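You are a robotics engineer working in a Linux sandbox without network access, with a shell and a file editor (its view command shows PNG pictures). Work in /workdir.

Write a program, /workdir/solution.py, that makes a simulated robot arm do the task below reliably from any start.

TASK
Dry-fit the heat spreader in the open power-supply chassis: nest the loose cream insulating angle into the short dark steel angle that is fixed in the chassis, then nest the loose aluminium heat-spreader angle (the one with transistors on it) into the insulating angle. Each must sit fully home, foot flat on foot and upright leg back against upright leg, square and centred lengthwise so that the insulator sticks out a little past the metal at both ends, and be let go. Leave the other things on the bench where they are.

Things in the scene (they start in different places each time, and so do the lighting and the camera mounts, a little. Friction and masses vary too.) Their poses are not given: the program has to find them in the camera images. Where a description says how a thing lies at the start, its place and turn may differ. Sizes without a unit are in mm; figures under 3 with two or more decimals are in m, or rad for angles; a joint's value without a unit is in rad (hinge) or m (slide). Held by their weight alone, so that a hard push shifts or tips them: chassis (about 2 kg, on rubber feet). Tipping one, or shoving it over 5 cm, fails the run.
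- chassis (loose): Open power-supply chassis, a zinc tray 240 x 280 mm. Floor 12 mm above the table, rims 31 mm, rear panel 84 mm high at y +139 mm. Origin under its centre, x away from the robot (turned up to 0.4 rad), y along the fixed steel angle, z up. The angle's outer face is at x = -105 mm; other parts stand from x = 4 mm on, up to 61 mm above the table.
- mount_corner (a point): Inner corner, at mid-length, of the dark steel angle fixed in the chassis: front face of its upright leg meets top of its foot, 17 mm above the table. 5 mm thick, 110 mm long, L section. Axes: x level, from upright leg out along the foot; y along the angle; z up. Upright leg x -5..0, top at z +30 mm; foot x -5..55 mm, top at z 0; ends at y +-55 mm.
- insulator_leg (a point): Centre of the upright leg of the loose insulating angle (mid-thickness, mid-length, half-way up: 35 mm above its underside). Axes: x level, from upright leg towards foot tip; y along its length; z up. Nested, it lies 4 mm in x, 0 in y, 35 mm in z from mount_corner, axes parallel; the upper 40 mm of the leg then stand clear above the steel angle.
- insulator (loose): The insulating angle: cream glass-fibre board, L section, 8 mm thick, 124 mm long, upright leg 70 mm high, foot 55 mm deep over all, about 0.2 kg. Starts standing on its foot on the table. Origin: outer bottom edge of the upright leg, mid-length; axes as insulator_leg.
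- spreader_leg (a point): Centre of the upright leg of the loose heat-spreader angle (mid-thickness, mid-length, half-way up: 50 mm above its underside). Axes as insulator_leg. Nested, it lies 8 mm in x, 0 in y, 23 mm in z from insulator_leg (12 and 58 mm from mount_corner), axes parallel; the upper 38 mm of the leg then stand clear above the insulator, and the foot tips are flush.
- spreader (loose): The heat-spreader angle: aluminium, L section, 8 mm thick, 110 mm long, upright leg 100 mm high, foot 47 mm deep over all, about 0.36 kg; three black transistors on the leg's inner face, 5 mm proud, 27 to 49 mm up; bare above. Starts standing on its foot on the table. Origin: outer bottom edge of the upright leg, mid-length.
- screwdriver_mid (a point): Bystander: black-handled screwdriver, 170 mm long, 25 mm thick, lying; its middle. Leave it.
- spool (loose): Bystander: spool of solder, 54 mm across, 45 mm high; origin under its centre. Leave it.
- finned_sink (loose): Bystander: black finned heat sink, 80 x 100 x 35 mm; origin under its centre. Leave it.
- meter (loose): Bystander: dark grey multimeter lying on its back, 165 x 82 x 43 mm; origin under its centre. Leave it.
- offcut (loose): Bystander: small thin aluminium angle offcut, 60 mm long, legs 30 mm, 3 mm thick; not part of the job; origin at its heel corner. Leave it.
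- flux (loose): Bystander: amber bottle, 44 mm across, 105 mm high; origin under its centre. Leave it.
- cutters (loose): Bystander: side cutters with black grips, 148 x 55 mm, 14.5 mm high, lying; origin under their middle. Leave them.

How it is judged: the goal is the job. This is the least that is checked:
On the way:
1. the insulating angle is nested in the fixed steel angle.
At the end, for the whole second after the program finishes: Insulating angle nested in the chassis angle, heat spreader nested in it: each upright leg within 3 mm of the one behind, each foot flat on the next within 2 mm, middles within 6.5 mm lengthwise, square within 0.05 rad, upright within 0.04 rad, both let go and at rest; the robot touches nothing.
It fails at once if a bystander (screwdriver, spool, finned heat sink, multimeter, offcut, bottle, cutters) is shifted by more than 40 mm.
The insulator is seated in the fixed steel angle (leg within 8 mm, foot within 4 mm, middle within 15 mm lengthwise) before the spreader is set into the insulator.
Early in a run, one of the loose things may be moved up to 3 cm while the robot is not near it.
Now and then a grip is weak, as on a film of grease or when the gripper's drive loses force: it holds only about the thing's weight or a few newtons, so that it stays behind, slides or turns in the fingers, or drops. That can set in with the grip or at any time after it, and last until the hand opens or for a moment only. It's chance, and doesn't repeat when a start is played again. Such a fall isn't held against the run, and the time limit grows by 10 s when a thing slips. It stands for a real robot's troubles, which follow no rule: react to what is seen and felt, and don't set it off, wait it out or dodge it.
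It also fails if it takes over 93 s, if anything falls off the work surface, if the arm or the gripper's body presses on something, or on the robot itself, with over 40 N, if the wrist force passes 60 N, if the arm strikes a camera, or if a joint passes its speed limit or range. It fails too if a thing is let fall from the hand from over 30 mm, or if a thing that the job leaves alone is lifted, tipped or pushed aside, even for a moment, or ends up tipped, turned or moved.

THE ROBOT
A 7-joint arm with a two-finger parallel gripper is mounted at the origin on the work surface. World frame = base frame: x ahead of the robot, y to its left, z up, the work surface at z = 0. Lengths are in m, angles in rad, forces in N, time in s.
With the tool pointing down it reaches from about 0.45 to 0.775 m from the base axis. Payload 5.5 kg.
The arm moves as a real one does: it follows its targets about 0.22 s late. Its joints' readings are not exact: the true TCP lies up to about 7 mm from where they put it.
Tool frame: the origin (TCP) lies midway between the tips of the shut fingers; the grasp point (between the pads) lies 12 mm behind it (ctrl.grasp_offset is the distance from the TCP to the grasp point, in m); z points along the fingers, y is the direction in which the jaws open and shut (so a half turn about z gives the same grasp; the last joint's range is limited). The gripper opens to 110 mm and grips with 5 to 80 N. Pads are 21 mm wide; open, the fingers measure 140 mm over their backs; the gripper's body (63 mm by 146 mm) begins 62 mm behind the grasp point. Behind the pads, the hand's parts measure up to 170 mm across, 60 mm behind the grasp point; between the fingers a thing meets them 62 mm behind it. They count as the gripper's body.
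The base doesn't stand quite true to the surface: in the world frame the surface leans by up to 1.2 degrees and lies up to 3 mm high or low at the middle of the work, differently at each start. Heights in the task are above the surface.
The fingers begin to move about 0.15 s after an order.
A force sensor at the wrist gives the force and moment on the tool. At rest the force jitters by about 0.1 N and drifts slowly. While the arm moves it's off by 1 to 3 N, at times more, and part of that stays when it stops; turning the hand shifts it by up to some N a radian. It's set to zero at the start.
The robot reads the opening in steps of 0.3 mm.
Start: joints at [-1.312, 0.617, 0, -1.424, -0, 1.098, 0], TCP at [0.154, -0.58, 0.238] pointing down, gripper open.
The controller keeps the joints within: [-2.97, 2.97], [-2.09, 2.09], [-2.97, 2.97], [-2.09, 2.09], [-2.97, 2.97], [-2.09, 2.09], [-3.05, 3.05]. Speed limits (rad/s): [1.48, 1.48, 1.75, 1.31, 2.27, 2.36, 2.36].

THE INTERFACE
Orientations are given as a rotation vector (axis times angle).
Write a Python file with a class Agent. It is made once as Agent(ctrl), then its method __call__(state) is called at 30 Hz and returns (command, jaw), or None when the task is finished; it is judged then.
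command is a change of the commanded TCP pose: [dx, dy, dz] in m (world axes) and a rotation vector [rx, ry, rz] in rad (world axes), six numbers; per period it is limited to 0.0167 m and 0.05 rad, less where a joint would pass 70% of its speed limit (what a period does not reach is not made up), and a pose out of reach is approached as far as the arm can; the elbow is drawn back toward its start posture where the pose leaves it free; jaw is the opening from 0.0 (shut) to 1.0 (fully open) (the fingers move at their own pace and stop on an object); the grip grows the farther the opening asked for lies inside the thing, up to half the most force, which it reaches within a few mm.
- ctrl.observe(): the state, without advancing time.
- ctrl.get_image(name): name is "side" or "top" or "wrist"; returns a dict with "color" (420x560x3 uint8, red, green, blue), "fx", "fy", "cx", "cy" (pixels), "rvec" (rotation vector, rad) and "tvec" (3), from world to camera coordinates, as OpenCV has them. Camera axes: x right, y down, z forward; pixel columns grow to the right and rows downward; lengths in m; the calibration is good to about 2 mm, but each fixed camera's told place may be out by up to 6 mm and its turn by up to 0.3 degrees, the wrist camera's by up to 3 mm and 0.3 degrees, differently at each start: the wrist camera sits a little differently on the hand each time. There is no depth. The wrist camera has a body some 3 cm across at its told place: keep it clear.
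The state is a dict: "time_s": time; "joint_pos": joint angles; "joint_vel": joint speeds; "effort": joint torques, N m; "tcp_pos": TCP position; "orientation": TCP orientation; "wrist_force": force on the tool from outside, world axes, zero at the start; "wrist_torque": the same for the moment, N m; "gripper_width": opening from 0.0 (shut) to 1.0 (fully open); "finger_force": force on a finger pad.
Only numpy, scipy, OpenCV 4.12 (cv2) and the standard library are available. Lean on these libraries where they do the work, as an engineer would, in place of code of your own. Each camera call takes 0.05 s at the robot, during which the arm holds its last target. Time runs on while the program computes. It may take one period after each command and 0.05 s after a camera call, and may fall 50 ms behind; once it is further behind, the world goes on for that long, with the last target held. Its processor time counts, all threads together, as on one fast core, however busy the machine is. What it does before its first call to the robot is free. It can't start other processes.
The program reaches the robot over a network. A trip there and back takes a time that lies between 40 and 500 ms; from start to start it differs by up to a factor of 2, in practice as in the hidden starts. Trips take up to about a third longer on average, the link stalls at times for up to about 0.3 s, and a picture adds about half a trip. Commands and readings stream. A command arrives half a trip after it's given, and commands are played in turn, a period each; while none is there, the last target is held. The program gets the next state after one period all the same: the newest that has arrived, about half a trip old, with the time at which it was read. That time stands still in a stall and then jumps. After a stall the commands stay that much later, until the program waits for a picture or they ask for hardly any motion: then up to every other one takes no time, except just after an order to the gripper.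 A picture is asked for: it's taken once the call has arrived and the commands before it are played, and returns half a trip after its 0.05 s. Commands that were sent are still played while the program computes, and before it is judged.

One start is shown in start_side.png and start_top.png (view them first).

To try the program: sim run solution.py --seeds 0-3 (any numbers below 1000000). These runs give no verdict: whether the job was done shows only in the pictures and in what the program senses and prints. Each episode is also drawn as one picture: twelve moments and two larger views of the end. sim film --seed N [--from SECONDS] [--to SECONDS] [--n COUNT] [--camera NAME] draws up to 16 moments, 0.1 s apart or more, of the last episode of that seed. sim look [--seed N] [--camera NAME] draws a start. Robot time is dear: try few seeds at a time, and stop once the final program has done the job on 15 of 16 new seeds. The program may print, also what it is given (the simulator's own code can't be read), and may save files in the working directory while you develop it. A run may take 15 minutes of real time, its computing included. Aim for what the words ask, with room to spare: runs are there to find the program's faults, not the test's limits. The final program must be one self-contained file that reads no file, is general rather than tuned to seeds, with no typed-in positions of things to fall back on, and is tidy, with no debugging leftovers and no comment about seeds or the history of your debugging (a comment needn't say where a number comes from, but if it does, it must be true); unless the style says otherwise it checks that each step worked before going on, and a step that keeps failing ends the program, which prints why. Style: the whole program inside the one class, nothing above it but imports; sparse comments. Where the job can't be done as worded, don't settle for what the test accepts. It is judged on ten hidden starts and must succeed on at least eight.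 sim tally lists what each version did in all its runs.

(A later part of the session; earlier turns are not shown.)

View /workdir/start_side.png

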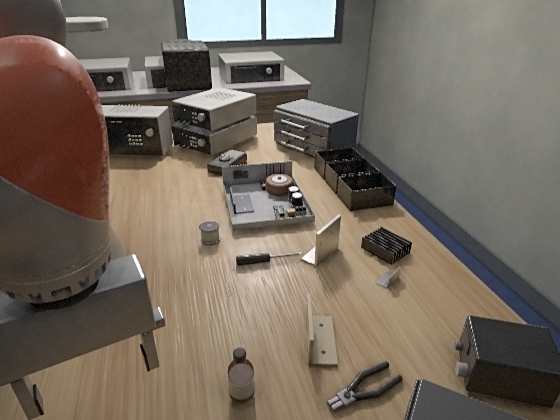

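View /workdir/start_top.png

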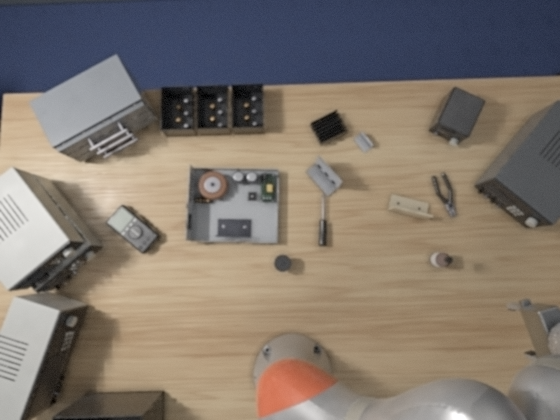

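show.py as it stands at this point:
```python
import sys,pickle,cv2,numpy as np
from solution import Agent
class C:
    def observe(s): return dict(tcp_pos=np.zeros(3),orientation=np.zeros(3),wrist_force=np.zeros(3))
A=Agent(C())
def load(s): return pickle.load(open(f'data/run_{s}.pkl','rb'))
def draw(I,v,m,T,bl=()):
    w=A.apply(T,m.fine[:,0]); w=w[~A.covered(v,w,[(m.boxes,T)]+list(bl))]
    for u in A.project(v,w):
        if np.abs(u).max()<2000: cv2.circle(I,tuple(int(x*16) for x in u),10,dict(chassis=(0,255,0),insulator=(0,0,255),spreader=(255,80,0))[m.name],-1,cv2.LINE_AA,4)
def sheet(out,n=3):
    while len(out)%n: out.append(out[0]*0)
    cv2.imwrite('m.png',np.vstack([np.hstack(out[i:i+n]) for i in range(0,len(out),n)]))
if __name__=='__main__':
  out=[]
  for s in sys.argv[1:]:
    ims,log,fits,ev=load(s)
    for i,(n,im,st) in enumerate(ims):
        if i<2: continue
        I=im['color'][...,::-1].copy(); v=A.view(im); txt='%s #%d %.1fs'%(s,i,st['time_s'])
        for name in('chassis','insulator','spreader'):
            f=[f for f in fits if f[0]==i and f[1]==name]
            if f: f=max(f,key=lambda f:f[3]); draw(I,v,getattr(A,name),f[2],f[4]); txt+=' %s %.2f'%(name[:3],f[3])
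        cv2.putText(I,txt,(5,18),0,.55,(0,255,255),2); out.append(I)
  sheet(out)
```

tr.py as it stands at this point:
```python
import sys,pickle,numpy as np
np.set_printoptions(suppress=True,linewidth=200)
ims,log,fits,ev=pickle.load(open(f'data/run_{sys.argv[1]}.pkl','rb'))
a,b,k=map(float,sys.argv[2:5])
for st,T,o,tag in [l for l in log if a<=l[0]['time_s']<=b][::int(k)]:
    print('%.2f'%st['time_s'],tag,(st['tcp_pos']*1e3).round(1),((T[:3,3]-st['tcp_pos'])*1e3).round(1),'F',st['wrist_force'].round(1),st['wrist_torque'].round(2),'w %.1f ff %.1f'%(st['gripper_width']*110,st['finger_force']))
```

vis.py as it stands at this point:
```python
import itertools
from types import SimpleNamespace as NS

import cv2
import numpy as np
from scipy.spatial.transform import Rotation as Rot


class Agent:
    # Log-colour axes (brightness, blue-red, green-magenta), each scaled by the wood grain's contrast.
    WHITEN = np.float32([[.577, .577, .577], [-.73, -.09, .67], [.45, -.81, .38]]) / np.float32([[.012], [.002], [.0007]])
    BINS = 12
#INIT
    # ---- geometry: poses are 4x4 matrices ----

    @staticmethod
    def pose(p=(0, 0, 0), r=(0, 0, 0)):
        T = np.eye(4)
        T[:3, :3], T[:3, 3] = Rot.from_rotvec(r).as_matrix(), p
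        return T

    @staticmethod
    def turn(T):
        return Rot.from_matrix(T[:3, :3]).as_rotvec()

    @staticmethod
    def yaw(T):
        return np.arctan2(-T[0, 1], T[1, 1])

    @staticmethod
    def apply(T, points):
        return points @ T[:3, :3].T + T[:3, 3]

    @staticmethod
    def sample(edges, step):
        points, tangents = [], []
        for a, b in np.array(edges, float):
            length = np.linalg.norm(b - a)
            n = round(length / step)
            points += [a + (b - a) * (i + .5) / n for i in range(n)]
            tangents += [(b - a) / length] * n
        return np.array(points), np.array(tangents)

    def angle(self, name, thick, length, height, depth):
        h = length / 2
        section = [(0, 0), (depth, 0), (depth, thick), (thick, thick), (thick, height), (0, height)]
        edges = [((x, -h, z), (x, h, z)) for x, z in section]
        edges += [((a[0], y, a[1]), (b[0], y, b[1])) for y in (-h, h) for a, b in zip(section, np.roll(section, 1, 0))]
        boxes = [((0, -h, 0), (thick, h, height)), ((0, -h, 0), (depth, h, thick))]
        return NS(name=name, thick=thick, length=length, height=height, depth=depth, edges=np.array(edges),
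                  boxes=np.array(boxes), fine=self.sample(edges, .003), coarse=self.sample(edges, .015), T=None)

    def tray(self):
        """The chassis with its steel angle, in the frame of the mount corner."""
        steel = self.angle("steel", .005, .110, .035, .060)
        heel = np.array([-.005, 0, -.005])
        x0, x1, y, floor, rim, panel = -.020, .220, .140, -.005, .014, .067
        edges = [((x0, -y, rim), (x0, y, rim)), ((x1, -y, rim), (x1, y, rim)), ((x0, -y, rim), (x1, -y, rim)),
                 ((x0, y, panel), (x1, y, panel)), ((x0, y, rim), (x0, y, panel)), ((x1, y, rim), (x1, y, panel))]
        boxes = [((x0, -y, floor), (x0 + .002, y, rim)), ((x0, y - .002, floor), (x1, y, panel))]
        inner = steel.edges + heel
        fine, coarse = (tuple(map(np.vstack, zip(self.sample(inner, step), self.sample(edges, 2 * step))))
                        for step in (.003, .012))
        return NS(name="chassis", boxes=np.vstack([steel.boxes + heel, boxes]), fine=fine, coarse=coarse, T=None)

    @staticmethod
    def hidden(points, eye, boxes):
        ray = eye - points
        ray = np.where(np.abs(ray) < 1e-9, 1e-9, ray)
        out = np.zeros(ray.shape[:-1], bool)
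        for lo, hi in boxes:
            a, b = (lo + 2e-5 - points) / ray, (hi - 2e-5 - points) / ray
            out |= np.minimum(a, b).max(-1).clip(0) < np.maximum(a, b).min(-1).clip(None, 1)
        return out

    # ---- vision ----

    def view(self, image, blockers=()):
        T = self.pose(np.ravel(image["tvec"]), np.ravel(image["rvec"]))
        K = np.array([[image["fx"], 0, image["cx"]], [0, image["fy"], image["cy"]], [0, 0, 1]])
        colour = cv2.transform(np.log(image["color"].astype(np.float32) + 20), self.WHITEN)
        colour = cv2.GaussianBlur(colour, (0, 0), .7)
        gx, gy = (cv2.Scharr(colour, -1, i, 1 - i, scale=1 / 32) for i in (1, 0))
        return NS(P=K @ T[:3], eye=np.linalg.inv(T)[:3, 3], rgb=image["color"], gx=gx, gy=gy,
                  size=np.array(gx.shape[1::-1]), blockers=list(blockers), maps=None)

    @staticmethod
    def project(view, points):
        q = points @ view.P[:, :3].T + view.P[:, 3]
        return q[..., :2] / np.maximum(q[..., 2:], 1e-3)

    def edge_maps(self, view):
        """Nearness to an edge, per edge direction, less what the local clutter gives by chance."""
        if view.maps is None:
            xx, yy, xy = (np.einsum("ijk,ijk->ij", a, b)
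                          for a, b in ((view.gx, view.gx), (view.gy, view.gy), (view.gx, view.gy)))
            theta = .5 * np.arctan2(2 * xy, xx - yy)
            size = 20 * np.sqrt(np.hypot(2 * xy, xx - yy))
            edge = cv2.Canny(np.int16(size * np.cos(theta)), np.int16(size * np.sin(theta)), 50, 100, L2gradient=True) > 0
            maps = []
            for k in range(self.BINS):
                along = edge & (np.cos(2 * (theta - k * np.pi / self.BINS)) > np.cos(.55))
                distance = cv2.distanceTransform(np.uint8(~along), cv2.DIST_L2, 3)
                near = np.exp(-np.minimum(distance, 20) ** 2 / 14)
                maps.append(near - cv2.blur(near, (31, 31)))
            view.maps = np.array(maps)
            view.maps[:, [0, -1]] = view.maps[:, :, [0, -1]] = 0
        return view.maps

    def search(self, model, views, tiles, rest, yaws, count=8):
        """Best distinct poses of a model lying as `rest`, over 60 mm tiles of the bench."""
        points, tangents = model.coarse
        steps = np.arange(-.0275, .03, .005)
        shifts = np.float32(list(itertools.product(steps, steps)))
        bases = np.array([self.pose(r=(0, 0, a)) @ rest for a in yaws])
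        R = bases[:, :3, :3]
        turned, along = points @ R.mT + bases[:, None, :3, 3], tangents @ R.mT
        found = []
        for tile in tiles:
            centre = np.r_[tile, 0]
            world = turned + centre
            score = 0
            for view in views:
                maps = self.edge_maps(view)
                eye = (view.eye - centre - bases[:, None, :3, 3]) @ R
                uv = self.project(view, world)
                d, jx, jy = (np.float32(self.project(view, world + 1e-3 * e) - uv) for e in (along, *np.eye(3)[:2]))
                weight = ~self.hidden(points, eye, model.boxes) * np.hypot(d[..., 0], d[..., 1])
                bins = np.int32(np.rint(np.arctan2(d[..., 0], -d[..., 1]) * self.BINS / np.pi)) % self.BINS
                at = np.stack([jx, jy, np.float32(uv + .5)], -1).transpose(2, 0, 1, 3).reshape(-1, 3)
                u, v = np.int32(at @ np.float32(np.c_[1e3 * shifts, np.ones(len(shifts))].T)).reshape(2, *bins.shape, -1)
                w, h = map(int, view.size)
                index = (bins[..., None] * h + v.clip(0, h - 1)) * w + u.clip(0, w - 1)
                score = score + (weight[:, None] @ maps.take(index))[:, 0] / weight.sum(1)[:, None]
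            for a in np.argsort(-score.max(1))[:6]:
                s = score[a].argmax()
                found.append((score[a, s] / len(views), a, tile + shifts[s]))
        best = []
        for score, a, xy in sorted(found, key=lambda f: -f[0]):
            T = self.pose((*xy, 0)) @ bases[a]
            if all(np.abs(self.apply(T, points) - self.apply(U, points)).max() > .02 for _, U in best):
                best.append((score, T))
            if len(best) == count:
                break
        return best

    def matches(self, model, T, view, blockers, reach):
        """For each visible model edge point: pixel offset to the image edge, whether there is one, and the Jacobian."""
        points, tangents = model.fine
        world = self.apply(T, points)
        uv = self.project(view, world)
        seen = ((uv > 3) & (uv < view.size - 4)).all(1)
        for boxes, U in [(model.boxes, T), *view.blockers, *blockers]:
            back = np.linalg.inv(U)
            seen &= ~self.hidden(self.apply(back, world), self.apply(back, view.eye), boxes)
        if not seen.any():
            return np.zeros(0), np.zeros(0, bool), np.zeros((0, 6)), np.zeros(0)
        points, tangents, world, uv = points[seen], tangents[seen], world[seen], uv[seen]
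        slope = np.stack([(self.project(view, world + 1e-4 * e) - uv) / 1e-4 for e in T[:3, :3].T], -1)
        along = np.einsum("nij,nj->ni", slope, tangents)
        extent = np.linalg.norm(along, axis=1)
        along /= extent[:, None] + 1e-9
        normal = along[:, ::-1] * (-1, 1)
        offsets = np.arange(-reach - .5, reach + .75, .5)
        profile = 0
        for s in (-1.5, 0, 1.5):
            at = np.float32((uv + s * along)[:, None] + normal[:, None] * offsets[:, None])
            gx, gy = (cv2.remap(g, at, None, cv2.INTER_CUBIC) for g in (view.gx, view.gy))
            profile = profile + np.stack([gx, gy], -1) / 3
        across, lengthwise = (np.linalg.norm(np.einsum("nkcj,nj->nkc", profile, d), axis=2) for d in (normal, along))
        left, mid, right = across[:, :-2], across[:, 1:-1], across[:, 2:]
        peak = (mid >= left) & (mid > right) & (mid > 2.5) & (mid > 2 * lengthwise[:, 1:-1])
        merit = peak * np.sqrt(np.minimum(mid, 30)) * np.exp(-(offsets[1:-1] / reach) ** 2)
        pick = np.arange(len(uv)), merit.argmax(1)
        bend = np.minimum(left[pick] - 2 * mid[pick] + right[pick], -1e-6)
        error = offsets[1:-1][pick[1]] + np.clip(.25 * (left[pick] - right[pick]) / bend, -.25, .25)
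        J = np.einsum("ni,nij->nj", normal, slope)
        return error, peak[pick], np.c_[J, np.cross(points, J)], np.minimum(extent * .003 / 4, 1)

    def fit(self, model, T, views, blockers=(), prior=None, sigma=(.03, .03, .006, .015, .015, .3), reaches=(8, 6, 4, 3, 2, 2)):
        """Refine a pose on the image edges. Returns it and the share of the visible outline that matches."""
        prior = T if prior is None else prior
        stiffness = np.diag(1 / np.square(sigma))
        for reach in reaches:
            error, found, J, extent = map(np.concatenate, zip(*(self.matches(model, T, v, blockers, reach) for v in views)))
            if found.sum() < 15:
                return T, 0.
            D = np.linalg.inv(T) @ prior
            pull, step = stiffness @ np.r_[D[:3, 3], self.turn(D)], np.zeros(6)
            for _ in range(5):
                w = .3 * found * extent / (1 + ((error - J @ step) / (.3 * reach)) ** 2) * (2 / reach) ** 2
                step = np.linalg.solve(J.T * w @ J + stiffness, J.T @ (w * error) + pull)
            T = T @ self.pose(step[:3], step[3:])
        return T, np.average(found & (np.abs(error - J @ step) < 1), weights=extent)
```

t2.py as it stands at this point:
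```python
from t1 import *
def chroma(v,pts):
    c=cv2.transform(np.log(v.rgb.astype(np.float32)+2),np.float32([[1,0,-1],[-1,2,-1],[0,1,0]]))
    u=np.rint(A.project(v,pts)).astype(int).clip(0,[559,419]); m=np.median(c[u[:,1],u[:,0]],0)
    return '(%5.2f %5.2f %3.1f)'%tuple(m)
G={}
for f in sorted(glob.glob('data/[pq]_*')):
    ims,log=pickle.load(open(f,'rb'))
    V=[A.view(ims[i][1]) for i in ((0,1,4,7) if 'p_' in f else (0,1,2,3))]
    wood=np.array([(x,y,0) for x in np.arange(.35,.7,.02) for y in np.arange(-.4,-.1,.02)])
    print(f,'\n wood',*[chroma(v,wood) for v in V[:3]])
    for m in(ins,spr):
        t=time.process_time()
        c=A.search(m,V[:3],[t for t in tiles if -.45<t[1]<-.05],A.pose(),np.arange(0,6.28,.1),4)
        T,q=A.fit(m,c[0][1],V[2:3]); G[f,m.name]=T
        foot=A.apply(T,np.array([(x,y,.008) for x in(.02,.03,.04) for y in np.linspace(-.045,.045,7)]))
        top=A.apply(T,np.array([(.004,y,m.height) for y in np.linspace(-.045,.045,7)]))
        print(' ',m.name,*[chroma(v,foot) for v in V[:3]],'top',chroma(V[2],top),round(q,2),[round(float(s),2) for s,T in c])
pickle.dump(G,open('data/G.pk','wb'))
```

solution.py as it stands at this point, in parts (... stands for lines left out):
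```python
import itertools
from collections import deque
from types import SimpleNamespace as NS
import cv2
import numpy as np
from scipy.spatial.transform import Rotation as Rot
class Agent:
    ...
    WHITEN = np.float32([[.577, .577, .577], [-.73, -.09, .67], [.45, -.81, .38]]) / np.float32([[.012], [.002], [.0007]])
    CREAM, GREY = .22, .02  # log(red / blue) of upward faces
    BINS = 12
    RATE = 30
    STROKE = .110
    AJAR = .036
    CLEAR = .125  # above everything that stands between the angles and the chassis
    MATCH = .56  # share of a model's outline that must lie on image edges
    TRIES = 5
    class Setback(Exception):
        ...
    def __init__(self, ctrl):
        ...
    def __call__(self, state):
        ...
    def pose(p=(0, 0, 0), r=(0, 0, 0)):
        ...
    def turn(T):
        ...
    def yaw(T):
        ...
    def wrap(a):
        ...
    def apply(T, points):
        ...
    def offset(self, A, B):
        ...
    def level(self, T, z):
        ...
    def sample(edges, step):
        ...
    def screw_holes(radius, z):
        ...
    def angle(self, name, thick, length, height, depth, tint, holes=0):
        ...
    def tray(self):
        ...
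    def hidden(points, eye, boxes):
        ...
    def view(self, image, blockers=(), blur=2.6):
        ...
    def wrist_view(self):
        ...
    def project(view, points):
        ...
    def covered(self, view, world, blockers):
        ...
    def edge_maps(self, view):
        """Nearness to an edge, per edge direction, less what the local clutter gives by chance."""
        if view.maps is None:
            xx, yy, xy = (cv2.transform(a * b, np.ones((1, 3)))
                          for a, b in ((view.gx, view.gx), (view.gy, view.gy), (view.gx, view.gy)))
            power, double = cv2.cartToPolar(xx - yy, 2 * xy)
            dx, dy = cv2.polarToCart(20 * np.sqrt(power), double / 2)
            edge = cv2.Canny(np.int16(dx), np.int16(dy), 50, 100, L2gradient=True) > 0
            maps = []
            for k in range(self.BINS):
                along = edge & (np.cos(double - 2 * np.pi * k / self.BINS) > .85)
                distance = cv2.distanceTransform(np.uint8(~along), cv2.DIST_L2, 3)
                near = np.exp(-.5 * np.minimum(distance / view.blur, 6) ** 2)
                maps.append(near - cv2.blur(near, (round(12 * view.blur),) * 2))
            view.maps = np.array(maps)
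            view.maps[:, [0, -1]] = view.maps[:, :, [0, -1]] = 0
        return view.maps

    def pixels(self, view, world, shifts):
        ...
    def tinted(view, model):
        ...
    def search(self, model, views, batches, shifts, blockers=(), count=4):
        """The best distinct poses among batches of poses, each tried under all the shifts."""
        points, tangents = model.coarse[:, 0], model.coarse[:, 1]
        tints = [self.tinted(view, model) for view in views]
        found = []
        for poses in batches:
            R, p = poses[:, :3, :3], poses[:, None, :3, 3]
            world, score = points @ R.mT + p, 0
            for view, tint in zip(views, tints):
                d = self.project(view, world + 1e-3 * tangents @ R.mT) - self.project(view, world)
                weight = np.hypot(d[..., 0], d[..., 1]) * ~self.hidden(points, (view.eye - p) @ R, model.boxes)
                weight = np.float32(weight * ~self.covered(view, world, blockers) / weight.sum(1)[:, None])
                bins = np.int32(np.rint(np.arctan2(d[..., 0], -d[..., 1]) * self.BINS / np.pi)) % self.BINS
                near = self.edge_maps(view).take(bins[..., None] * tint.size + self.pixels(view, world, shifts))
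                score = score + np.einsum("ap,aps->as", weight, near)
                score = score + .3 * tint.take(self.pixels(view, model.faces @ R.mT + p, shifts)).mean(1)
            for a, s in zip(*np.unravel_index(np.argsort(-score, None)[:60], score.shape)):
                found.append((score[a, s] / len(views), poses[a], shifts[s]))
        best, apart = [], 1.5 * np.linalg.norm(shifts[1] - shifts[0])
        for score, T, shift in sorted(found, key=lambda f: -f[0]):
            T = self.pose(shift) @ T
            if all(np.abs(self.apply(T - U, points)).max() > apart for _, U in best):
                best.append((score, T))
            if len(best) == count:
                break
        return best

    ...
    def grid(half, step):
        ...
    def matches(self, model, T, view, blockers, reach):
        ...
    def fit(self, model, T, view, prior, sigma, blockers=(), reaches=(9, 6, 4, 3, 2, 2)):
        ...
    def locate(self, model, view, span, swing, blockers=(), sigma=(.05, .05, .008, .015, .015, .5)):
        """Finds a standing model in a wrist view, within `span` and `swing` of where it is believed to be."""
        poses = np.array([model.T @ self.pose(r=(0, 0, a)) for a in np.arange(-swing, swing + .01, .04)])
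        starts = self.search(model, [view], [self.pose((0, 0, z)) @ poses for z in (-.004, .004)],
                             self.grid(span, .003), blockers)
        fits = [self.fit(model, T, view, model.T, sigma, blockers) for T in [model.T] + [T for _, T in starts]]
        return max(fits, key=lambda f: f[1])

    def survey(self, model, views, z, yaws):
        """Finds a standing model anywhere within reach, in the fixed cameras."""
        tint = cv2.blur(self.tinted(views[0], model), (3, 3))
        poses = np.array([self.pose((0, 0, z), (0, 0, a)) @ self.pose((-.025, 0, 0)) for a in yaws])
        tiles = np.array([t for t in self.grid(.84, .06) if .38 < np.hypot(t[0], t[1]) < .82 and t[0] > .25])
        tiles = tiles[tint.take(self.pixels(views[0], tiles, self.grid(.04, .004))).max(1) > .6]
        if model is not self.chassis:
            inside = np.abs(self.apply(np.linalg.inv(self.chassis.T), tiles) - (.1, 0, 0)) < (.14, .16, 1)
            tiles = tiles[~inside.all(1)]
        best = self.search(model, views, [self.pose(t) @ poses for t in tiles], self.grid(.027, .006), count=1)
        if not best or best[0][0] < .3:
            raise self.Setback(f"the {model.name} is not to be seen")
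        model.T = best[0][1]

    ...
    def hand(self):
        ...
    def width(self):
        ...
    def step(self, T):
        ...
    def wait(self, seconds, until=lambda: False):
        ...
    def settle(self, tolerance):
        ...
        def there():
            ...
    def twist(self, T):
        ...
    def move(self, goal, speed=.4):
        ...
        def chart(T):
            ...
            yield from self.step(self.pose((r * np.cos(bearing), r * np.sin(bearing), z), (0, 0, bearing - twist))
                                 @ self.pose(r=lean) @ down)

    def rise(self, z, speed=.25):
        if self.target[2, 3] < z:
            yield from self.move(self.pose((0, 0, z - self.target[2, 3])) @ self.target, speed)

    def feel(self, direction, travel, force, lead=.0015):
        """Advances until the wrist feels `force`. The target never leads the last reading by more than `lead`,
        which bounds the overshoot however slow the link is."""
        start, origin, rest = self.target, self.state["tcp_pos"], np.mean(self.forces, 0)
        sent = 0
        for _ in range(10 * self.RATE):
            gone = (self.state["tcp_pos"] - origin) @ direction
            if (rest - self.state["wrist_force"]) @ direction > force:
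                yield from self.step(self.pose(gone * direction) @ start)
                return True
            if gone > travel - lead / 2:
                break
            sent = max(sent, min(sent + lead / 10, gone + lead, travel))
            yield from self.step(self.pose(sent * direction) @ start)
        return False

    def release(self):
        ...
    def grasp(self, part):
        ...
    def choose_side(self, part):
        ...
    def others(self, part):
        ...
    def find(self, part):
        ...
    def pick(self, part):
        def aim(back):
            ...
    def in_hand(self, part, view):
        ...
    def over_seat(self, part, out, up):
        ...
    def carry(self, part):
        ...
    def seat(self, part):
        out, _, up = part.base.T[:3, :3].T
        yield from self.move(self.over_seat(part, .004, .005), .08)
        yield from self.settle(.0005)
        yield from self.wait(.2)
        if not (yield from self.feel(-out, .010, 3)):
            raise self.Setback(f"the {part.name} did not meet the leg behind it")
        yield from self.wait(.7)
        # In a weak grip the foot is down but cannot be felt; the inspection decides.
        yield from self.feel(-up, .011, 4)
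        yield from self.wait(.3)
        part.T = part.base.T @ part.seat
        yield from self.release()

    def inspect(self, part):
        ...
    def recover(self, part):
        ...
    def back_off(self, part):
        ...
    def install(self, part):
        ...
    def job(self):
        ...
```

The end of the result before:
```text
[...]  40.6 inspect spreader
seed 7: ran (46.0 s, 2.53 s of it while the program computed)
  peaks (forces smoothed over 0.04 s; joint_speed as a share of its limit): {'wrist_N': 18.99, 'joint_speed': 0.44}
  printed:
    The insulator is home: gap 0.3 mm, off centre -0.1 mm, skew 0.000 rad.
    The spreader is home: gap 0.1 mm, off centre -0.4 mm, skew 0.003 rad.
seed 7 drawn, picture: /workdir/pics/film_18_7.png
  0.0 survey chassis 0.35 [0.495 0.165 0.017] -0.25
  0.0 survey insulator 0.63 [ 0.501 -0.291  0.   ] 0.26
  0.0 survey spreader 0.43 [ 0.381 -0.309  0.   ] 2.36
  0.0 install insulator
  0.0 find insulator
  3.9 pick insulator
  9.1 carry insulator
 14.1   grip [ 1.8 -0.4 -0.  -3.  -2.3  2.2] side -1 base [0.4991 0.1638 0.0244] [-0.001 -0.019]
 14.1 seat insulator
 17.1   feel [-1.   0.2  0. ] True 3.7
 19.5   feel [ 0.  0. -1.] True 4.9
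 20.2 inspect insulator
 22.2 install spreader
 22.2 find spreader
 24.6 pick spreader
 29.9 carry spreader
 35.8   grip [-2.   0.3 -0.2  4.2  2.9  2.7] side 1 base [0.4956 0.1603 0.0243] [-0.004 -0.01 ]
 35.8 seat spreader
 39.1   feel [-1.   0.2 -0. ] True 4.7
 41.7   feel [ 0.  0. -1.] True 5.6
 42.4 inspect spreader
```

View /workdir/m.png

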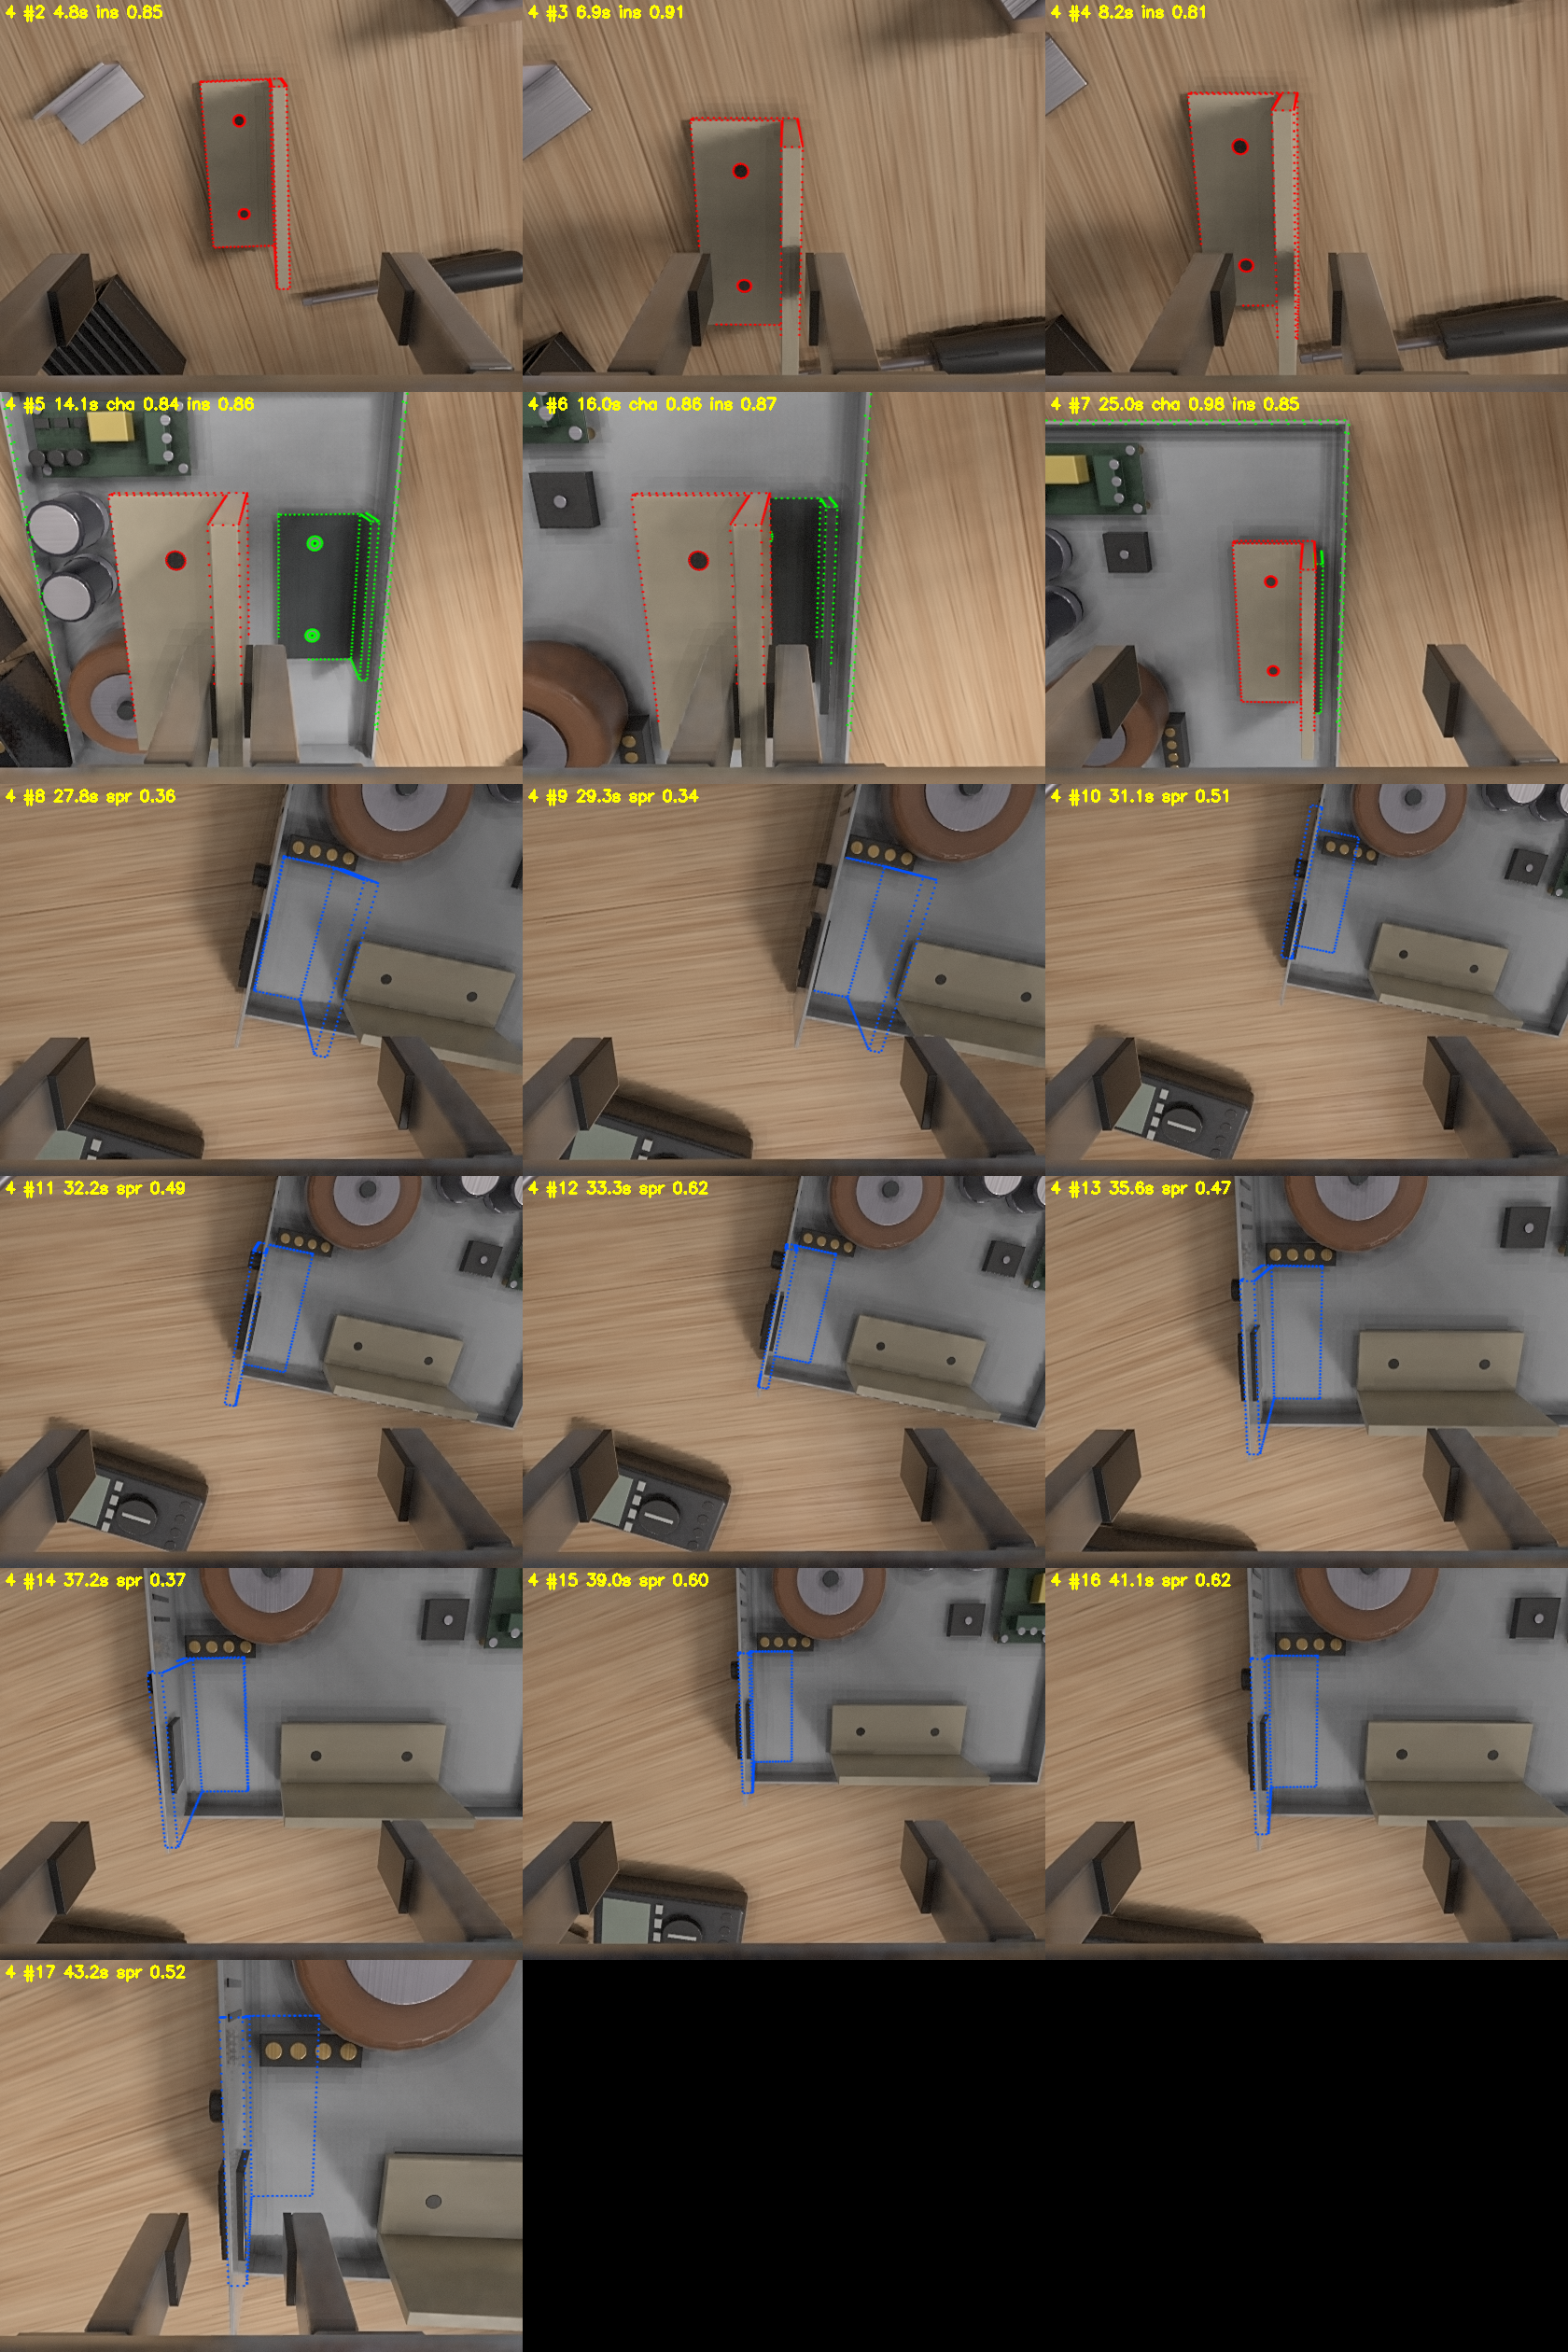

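```bash
cd /workdir; python3 show.py 5; python3 -c "
import cv2;cv2.imwrite('m.png',cv2.imread('m.png')[:840])"; python3 tr.py 6 17.9 19.3 4;python3 tr.py 6 39.6 40.6 3
```

View /workdir/m.png

```text
17.92 feel [487.4 117.   66.4] [-0.1  0.  -1.5] F [ 2.6 -1.  -2.2] [-0.05 -0.4  -0.06] w 7.9 ff 40.0
18.05 feel [487.4 117.   65.9] [-0.1  0.  -1.5] F [ 2.9 -0.7 -2.5] [-0.05 -0.39 -0.07] w 7.9 ff 40.0
18.17 feel [487.4 117.   65.4] [-0.1  0.  -1.5] F [ 2.7 -1.  -2.3] [-0.05 -0.39 -0.07] w 7.9 ff 40.0
18.32 feel [487.4 117.   64.8] [-0.1  0.  -1.4] F [ 2.4 -1.  -2.4] [-0.05 -0.4  -0.06] w 7.9 ff 40.0
18.45 feel [487.4 117.   64.4] [-0.1  0.  -1.5] F [ 2.6 -1.  -2.1] [-0.05 -0.4  -0.07] w 7.9 ff 40.0
18.58 seat [487.4 117.   63.9] [-0.1 -0.   0.1] F [-1.5 -1.4 10. ] [-0.2   0.17 -0.03] w 7.9 ff 40.0
18.72 seat [487.4 117.1  63.8] [-0.1 -0.   0.3] F [-5.2 -2.6 28.4] [-0.36  0.94 -0.02] w 7.9 ff 40.0
18.85 seat [487.5 117.   63.9] [-0.2  0.   0.2] F [-2.9 -2.  17.3] [-0.28  0.48 -0.03] w 7.9 ff 40.0
18.98 release [487.5 117.   64. ] [-0.2  0.   0.1] F [ 0.6 -1.2  5.1] [-0.15 -0.19 -0.03] w 7.9 ff 40.0
19.12 release [487.5 117.   64. ] [-0.2 -0.   0. ] F [ 2.2 -1.1  1.2] [-0.11 -0.38 -0.01] w 7.9 ff 40.0
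19.25 inspect [487.3 117.   64. ] [-0.   0.   0.1] F [ 1.2 -0.7  0. ] [-0.03 -0.06  0.01] w 22.1 ff 0.0
39.62 feel [495.1 116.6 103. ] [-0.2  0.1 -1.5] F [ 3.2 -1.1 -2.4] [-0.09 -0.54 -0.07] w 7.9 ff 40.0
39.73 feel [495.1 116.6 102.7] [-0.2  0.  -1.5] F [ 3.4 -1.  -2.5] [-0.09 -0.54 -0.07] w 7.9 ff 40.0
39.83 feel [495.1 116.6 102.3] [-0.2  0.  -1.5] F [ 3.1 -0.6 -0.2] [-0.08 -0.51 -0.06] w 7.9 ff 40.0
39.92 seat [495.3 116.6 102. ] [-0.3 -0.   0.2] F [3.2 0.1 5.2] [-0.19 -0.39 -0.03] w 7.9 ff 40.0
40.02 seat [495.4 116.8 101.8] [-0.4 -0.2  0.4] F [ 2.7  0.8 11.4] [-0.23 -0.22 -0.02] w 7.9 ff 40.0
40.12 seat [495.3 116.7 101.8] [-0.3 -0.1  0.4] F [ 2.5 -0.   9.5] [-0.39 -0.16 -0.01] w 7.9 ff 40.0
40.23 release [495.3 116.6 102. ] [-0.3 -0.   0.2] F [ 2.9 -1.1  3.4] [-0.46 -0.38 -0.  ] w 7.9 ff 40.0
40.33 release [495.2 116.5 102.1] [-0.2  0.1  0.1] F [ 3.1 -1.3  0.5] [-0.42 -0.5  -0.01] w 7.9 ff 40.0
40.42 release [495.2 116.6 102.2] [-0.2  0.   0.1] F [ 3.  -1.4 -0.4] [-0.35 -0.48 -0.03] w 7.9 ff 40.0
40.52 release [495.1 116.6 102.2] [-0.1  0.   0. ] F [ 1.2 -0.6  0. ] [-0.04 -0.04  0.  ] w 12.7 ff 0.0
```

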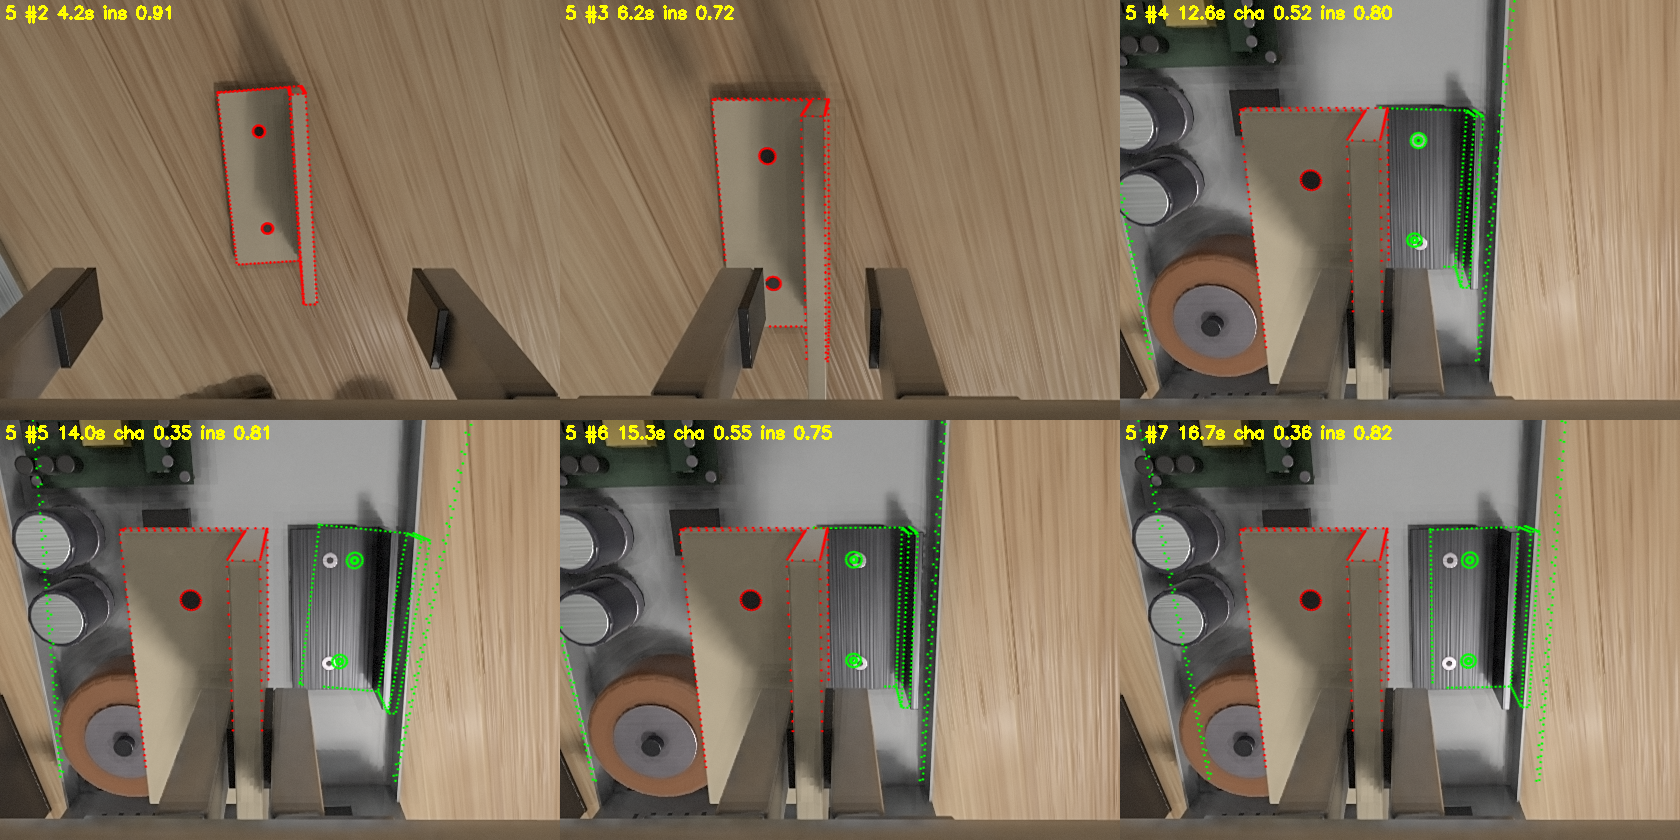

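```bash
cd /workdir; mkdir -p keep; for s in 1 2 3 4 5 6 7; do cp data/run_$s.pkl data/run_k$s.pkl; done
python3 - <<'E'
s=open('solution.py').read()
a=s.index("            edge = cv2.Canny"); b=s.index("            view.maps = np.array(maps)")
s=s[:a]+'''            edge = cv2.Canny(np.int16(dx), np.int16(dy), 50, 100, L2gradient=True) > 0
            strength = edge * np.minimum(power / 400, 1) ** .35
            maps = []
            for k in range(self.BINS):
                along = strength * (np.cos(double - 2 * np.pi * k / self.BINS) > .85)
                near = cv2.dilate(along, cv2.getStructuringElement(cv2.MORPH_ELLIPSE, (view.blur,) * 2))
                near = cv2.GaussianBlur(near, (0, 0), view.blur / 4)
                maps.append(near - cv2.blur(near, (6 * view.blur,) * 2))
'''+s[b:]
s=s.replace("blur=2.6","blur=5").replace("blur=4)","blur=7)")
s=s.replace('''                score = score + .3 * tint.take(self.pixels(view, model.faces @ R.mT + p, shifts)).mean(1)
''','''            shown = ~self.hidden(model.faces, (views[0].eye - p) @ R, model.boxes)
            colour = tint.take(self.pixels(views[0], model.faces @ R.mT + p, shifts))
            score = score / len(views) + .2 * np.einsum("ap,aps->as", shown / (shown.sum(1)[:, None] + 1), colour)
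''')
s=s.replace("tints = [self.tinted(view, model) for view in views]","tint = self.tinted(views[0], model)").replace("for view, tint in zip(views, tints):","for view in views:").replace("score[a, s] / len(views)","score[a, s]").replace("bins[..., None] * tint.size","bins[..., None] * view.warmth.size")
s=s.replace("< (.14, .16, 1)","< (.17, .19, 1)").replace("if not best or best[0][0] < .3:","if not best or best[0][0] < .2:")
s=s.replace("""        starts = self.search(model, [view], [self.pose((0, 0, z)) @ poses for z in (-.004, .004)],
                             self.grid(span, .003), blockers)""","""        starts = self.search(model, [view], [self.pose((0, 0, z * sigma[2])) @ poses for z in (-.8, 0, .8)],
                             self.grid(span, .003), blockers)""")
s=s.replace("def feel(self, direction, travel, force, lead=.0015)","def feel(self, direction, travel, force, lead)").replace("self.feel(-out, .010, 3)","self.feel(-out, .010, 3, .0015)").replace("self.feel(-up, .011, 4)","self.feel(-up, .010, 4, .001)").replace("part, .004, .005)","part, .004, .004)")
open('solution.py','w').write(s)
E
cat > t5.py <<'E'
from show import *
import glob,time
for f in sorted(glob.glob('data/[pq]_*'))+sorted(glob.glob('data/run_[0-9][0-9]*')):
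    ims=pickle.load(open(f,'rb'))[0]; V=[A.view(ims[i][1]) for i in(0,1)]; o=[]
    def spy(m,v,b,sh,count):
        r=Agent.search(A,m,v,b,sh,count=40); alt=[s for s,T in r if np.abs(A.offset(r[0][1],T)*(1,1,1,0,0,.05)).max()>.04]
        o.append('%s %.2f/%.2f %s %5.2f'%(m.name[:3],r[0][0],(alt+[0])[0],'%.2f,%5.2f'%tuple(r[0][1][:2,3]),A.yaw(r[0][1]))); return r
    A.search=spy
    A.survey(A.chassis,V,.017,np.arange(-.45,.46,.05))
    for p in(A.insulator,A.spreader): A.survey(p,V,0,np.linspace(-np.pi,np.pi,48,endpoint=False))
    print(f[5:13],*o,sep=' | ')
E
cat > t6.py <<'E'
from show import *
rng=np.random.default_rng(0)
for s in sys.argv[1:]:
    ims,log,fits,ev=load(s); o=[]
    for i,(n,im,st) in enumerate(ims[:8 if s in('k4','k5') else 14]):
        if i<2: continue
        for name in('chassis','insulator','spreader'):
            f=[f for f in fits if f[0]==i and f[1]==name]
            if len(f)<5: continue
            f=max(f,key=lambda f:f[3]); m=getattr(A,name)
            if f[2][2,3]>.04: continue
            v=A.view(im,f[4],7); R=[]
            for k in range(3):
                m.T=A.level(f[2],f[2][2,3]+rng.uniform(-.006,.006))@A.pose((*rng.uniform(-.02,.02,2),0),(0,0,rng.uniform(-.1,.1)))
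                R.append(A.locate(m,v,.036,.16))
            P=np.array([A.offset(R[0][0],T) for T,q in R])
            o.append('%d%s %.2f>%.2f-%.2f %s'%(i,name[0],f[3],min(q for T,q in R),max(q for T,q in R),'%.1f,%.1f,%.1f'%tuple(np.ptp(P,axis=0)[:3]*1e3)))
    print(s,*o,sep=' | ')
E
export OPENBLAS_NUM_THREADS=1; python3 t5.py > o5 & python3 t6.py k1 k2 k3 >o6 & python3 t6.py k4 k5 k6 k7; wait; cat o6 o5
```

```text
k4 | 2i 0.85>0.85-0.85 0.0,0.0,0.1 | 3i 0.91>0.88-0.91 0.0,0.0,0.1 | 4i 0.81>0.81-0.82 0.0,0.0,0.1 | 5c 0.84>0.88-0.89 0.0,0.0,0.0 | 7i 0.85>0.91-0.91 0.1,0.4,0.8
k5 | 2i 0.91>0.91-0.91 0.0,0.0,0.0 | 3i 0.72>0.80-0.83 0.1,0.1,0.3 | 4c 0.52>0.46-0.56 8.6,28.7,11.3 | 5c 0.35>0.87-0.87 0.0,0.0,0.1 | 6c 0.55>0.61-0.91 0.3,21.5,1.4 | 7c 0.36>0.81-0.87 0.2,0.2,0.8
k6 | 2i 0.87>0.83-0.84 0.0,0.0,0.1 | 3i 0.79>0.78-0.79 0.0,0.0,0.0 | 4c 0.92>0.92-0.92 0.0,0.0,0.1 | 6i 0.85>0.89-0.90 0.1,0.3,0.5 | 7s 0.75>0.74-0.77 0.1,0.3,0.5 | 8s 0.80>0.73-0.80 3.8,2.1,17.4 | 9i 0.93>0.93-0.93 0.0,0.0,0.1 | 11s 0.78>0.82-0.82 0.0,0.0,0.0
k7 | 2i 0.90>0.88-0.91 0.0,0.0,0.1 | 3i 0.88>0.84-0.85 0.0,0.0,0.1 | 4c 0.90>0.92-0.92 0.0,0.0,0.0 | 6i 0.94>0.94-0.94 0.0,0.0,0.1 | 7s 0.79>0.79-0.80 0.0,0.0,0.1 | 8s 0.79>0.73-0.74 0.0,0.2,0.4 | 9i 0.81>0.80-0.80 0.0,0.1,0.2 | 11s 0.74>0.72-0.75 0.1,0.2,0.7
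k1 | 2i 0.92>0.89-0.90 0.0,0.0,0.1 | 3c 0.90>0.89-0.90 0.0,0.0,0.1 | 4i 0.83>0.83-0.83 0.0,0.1,0.3 | 5s 0.79>0.79-0.80 0.0,0.0,0.1 | 6i 0.84>0.84-0.85 0.1,0.1,0.4 | 7s 0.75>0.75-0.79 0.1,1.0,1.7
k2 | 2i 0.89>0.89-0.89 0.0,0.0,0.1 | 3c 0.61>0.89-0.89 0.0,0.0,0.0 | 4i 0.92>0.92-0.92 0.0,0.0,0.1 | 5s 0.80>0.80-0.84 0.0,0.3,1.0 | 6i 0.88>0.89-0.89 0.0,0.0,0.1 | 7s 0.78>0.77-0.79 0.0,0.0,0.1
k3 | 2i 0.87>0.87-0.87 0.0,0.0,0.1 | 3c 0.80>0.83-0.84 0.0,0.0,0.1 | 4i 0.81>0.80-0.81 0.0,0.1,0.1 | 5s 0.73>0.72-0.74 0.0,0.0,0.3 | 6i 0.83>0.88-0.88 0.1,0.1,0.4 | 7s 0.76>0.73-0.75 0.1,0.2,1.0
p_39484. | cha 0.59/0.36 0.39, 0.17  0.35 | ins 0.49/0.40 0.50,-0.29 -0.00 | spr 0.57/0.44 0.41,-0.30 -2.62
p_5837.p | cha 0.66/0.35 0.48, 0.31 -0.35 | ins 0.63/0.40 0.54,-0.13 -0.26 | spr 0.56/0.39 0.37,-0.30 -0.92
q_21582. | cha 0.58/0.00 0.49, 0.17 -0.25 | ins 0.63/0.44 0.50,-0.29  0.26 | spr 0.65/0.39 0.38,-0.31  2.36
q_24811. | cha 0.58/0.37 0.48, 0.30 -0.20 | ins 0.61/0.42 0.33,-0.27 -0.26 | spr 0.62/0.42 0.61,-0.30  3.01
q_26506. | cha 0.66/0.31 0.52, 0.22 -0.35 | ins 0.57/0.38 0.58,-0.19 -0.26 | spr 0.51/0.46 0.40,-0.28 -1.05
q_26835. | cha 0.59/0.00 0.44, 0.20  0.05 | ins 0.58/0.38 0.58,-0.31 -0.26 | spr 0.68/0.43 0.51,-0.34  2.36
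q_3232.p | cha 0.60/0.32 0.45, 0.14 -0.30 | ins 0.64/0.43 0.50,-0.27  0.26 | spr 0.65/0.42 0.40,-0.30  0.13
q_35519. | cha 0.62/0.00 0.44, 0.19  0.20 | ins 0.61/0.44 0.47,-0.26  0.26 | spr 0.55/0.41 0.66,-0.26  1.57
q_3886.p | cha 0.66/0.34 0.48, 0.12 -0.10 | ins 0.57/0.44 0.45,-0.25 -0.13 | spr 0.59/0.42 0.60,-0.36  1.31
q_7496.p | cha 0.64/0.29 0.47, 0.10  0.20 | ins 0.53/0.41 0.57,-0.21 -0.13 | spr 0.70/0.44 0.37,-0.26  1.96
```

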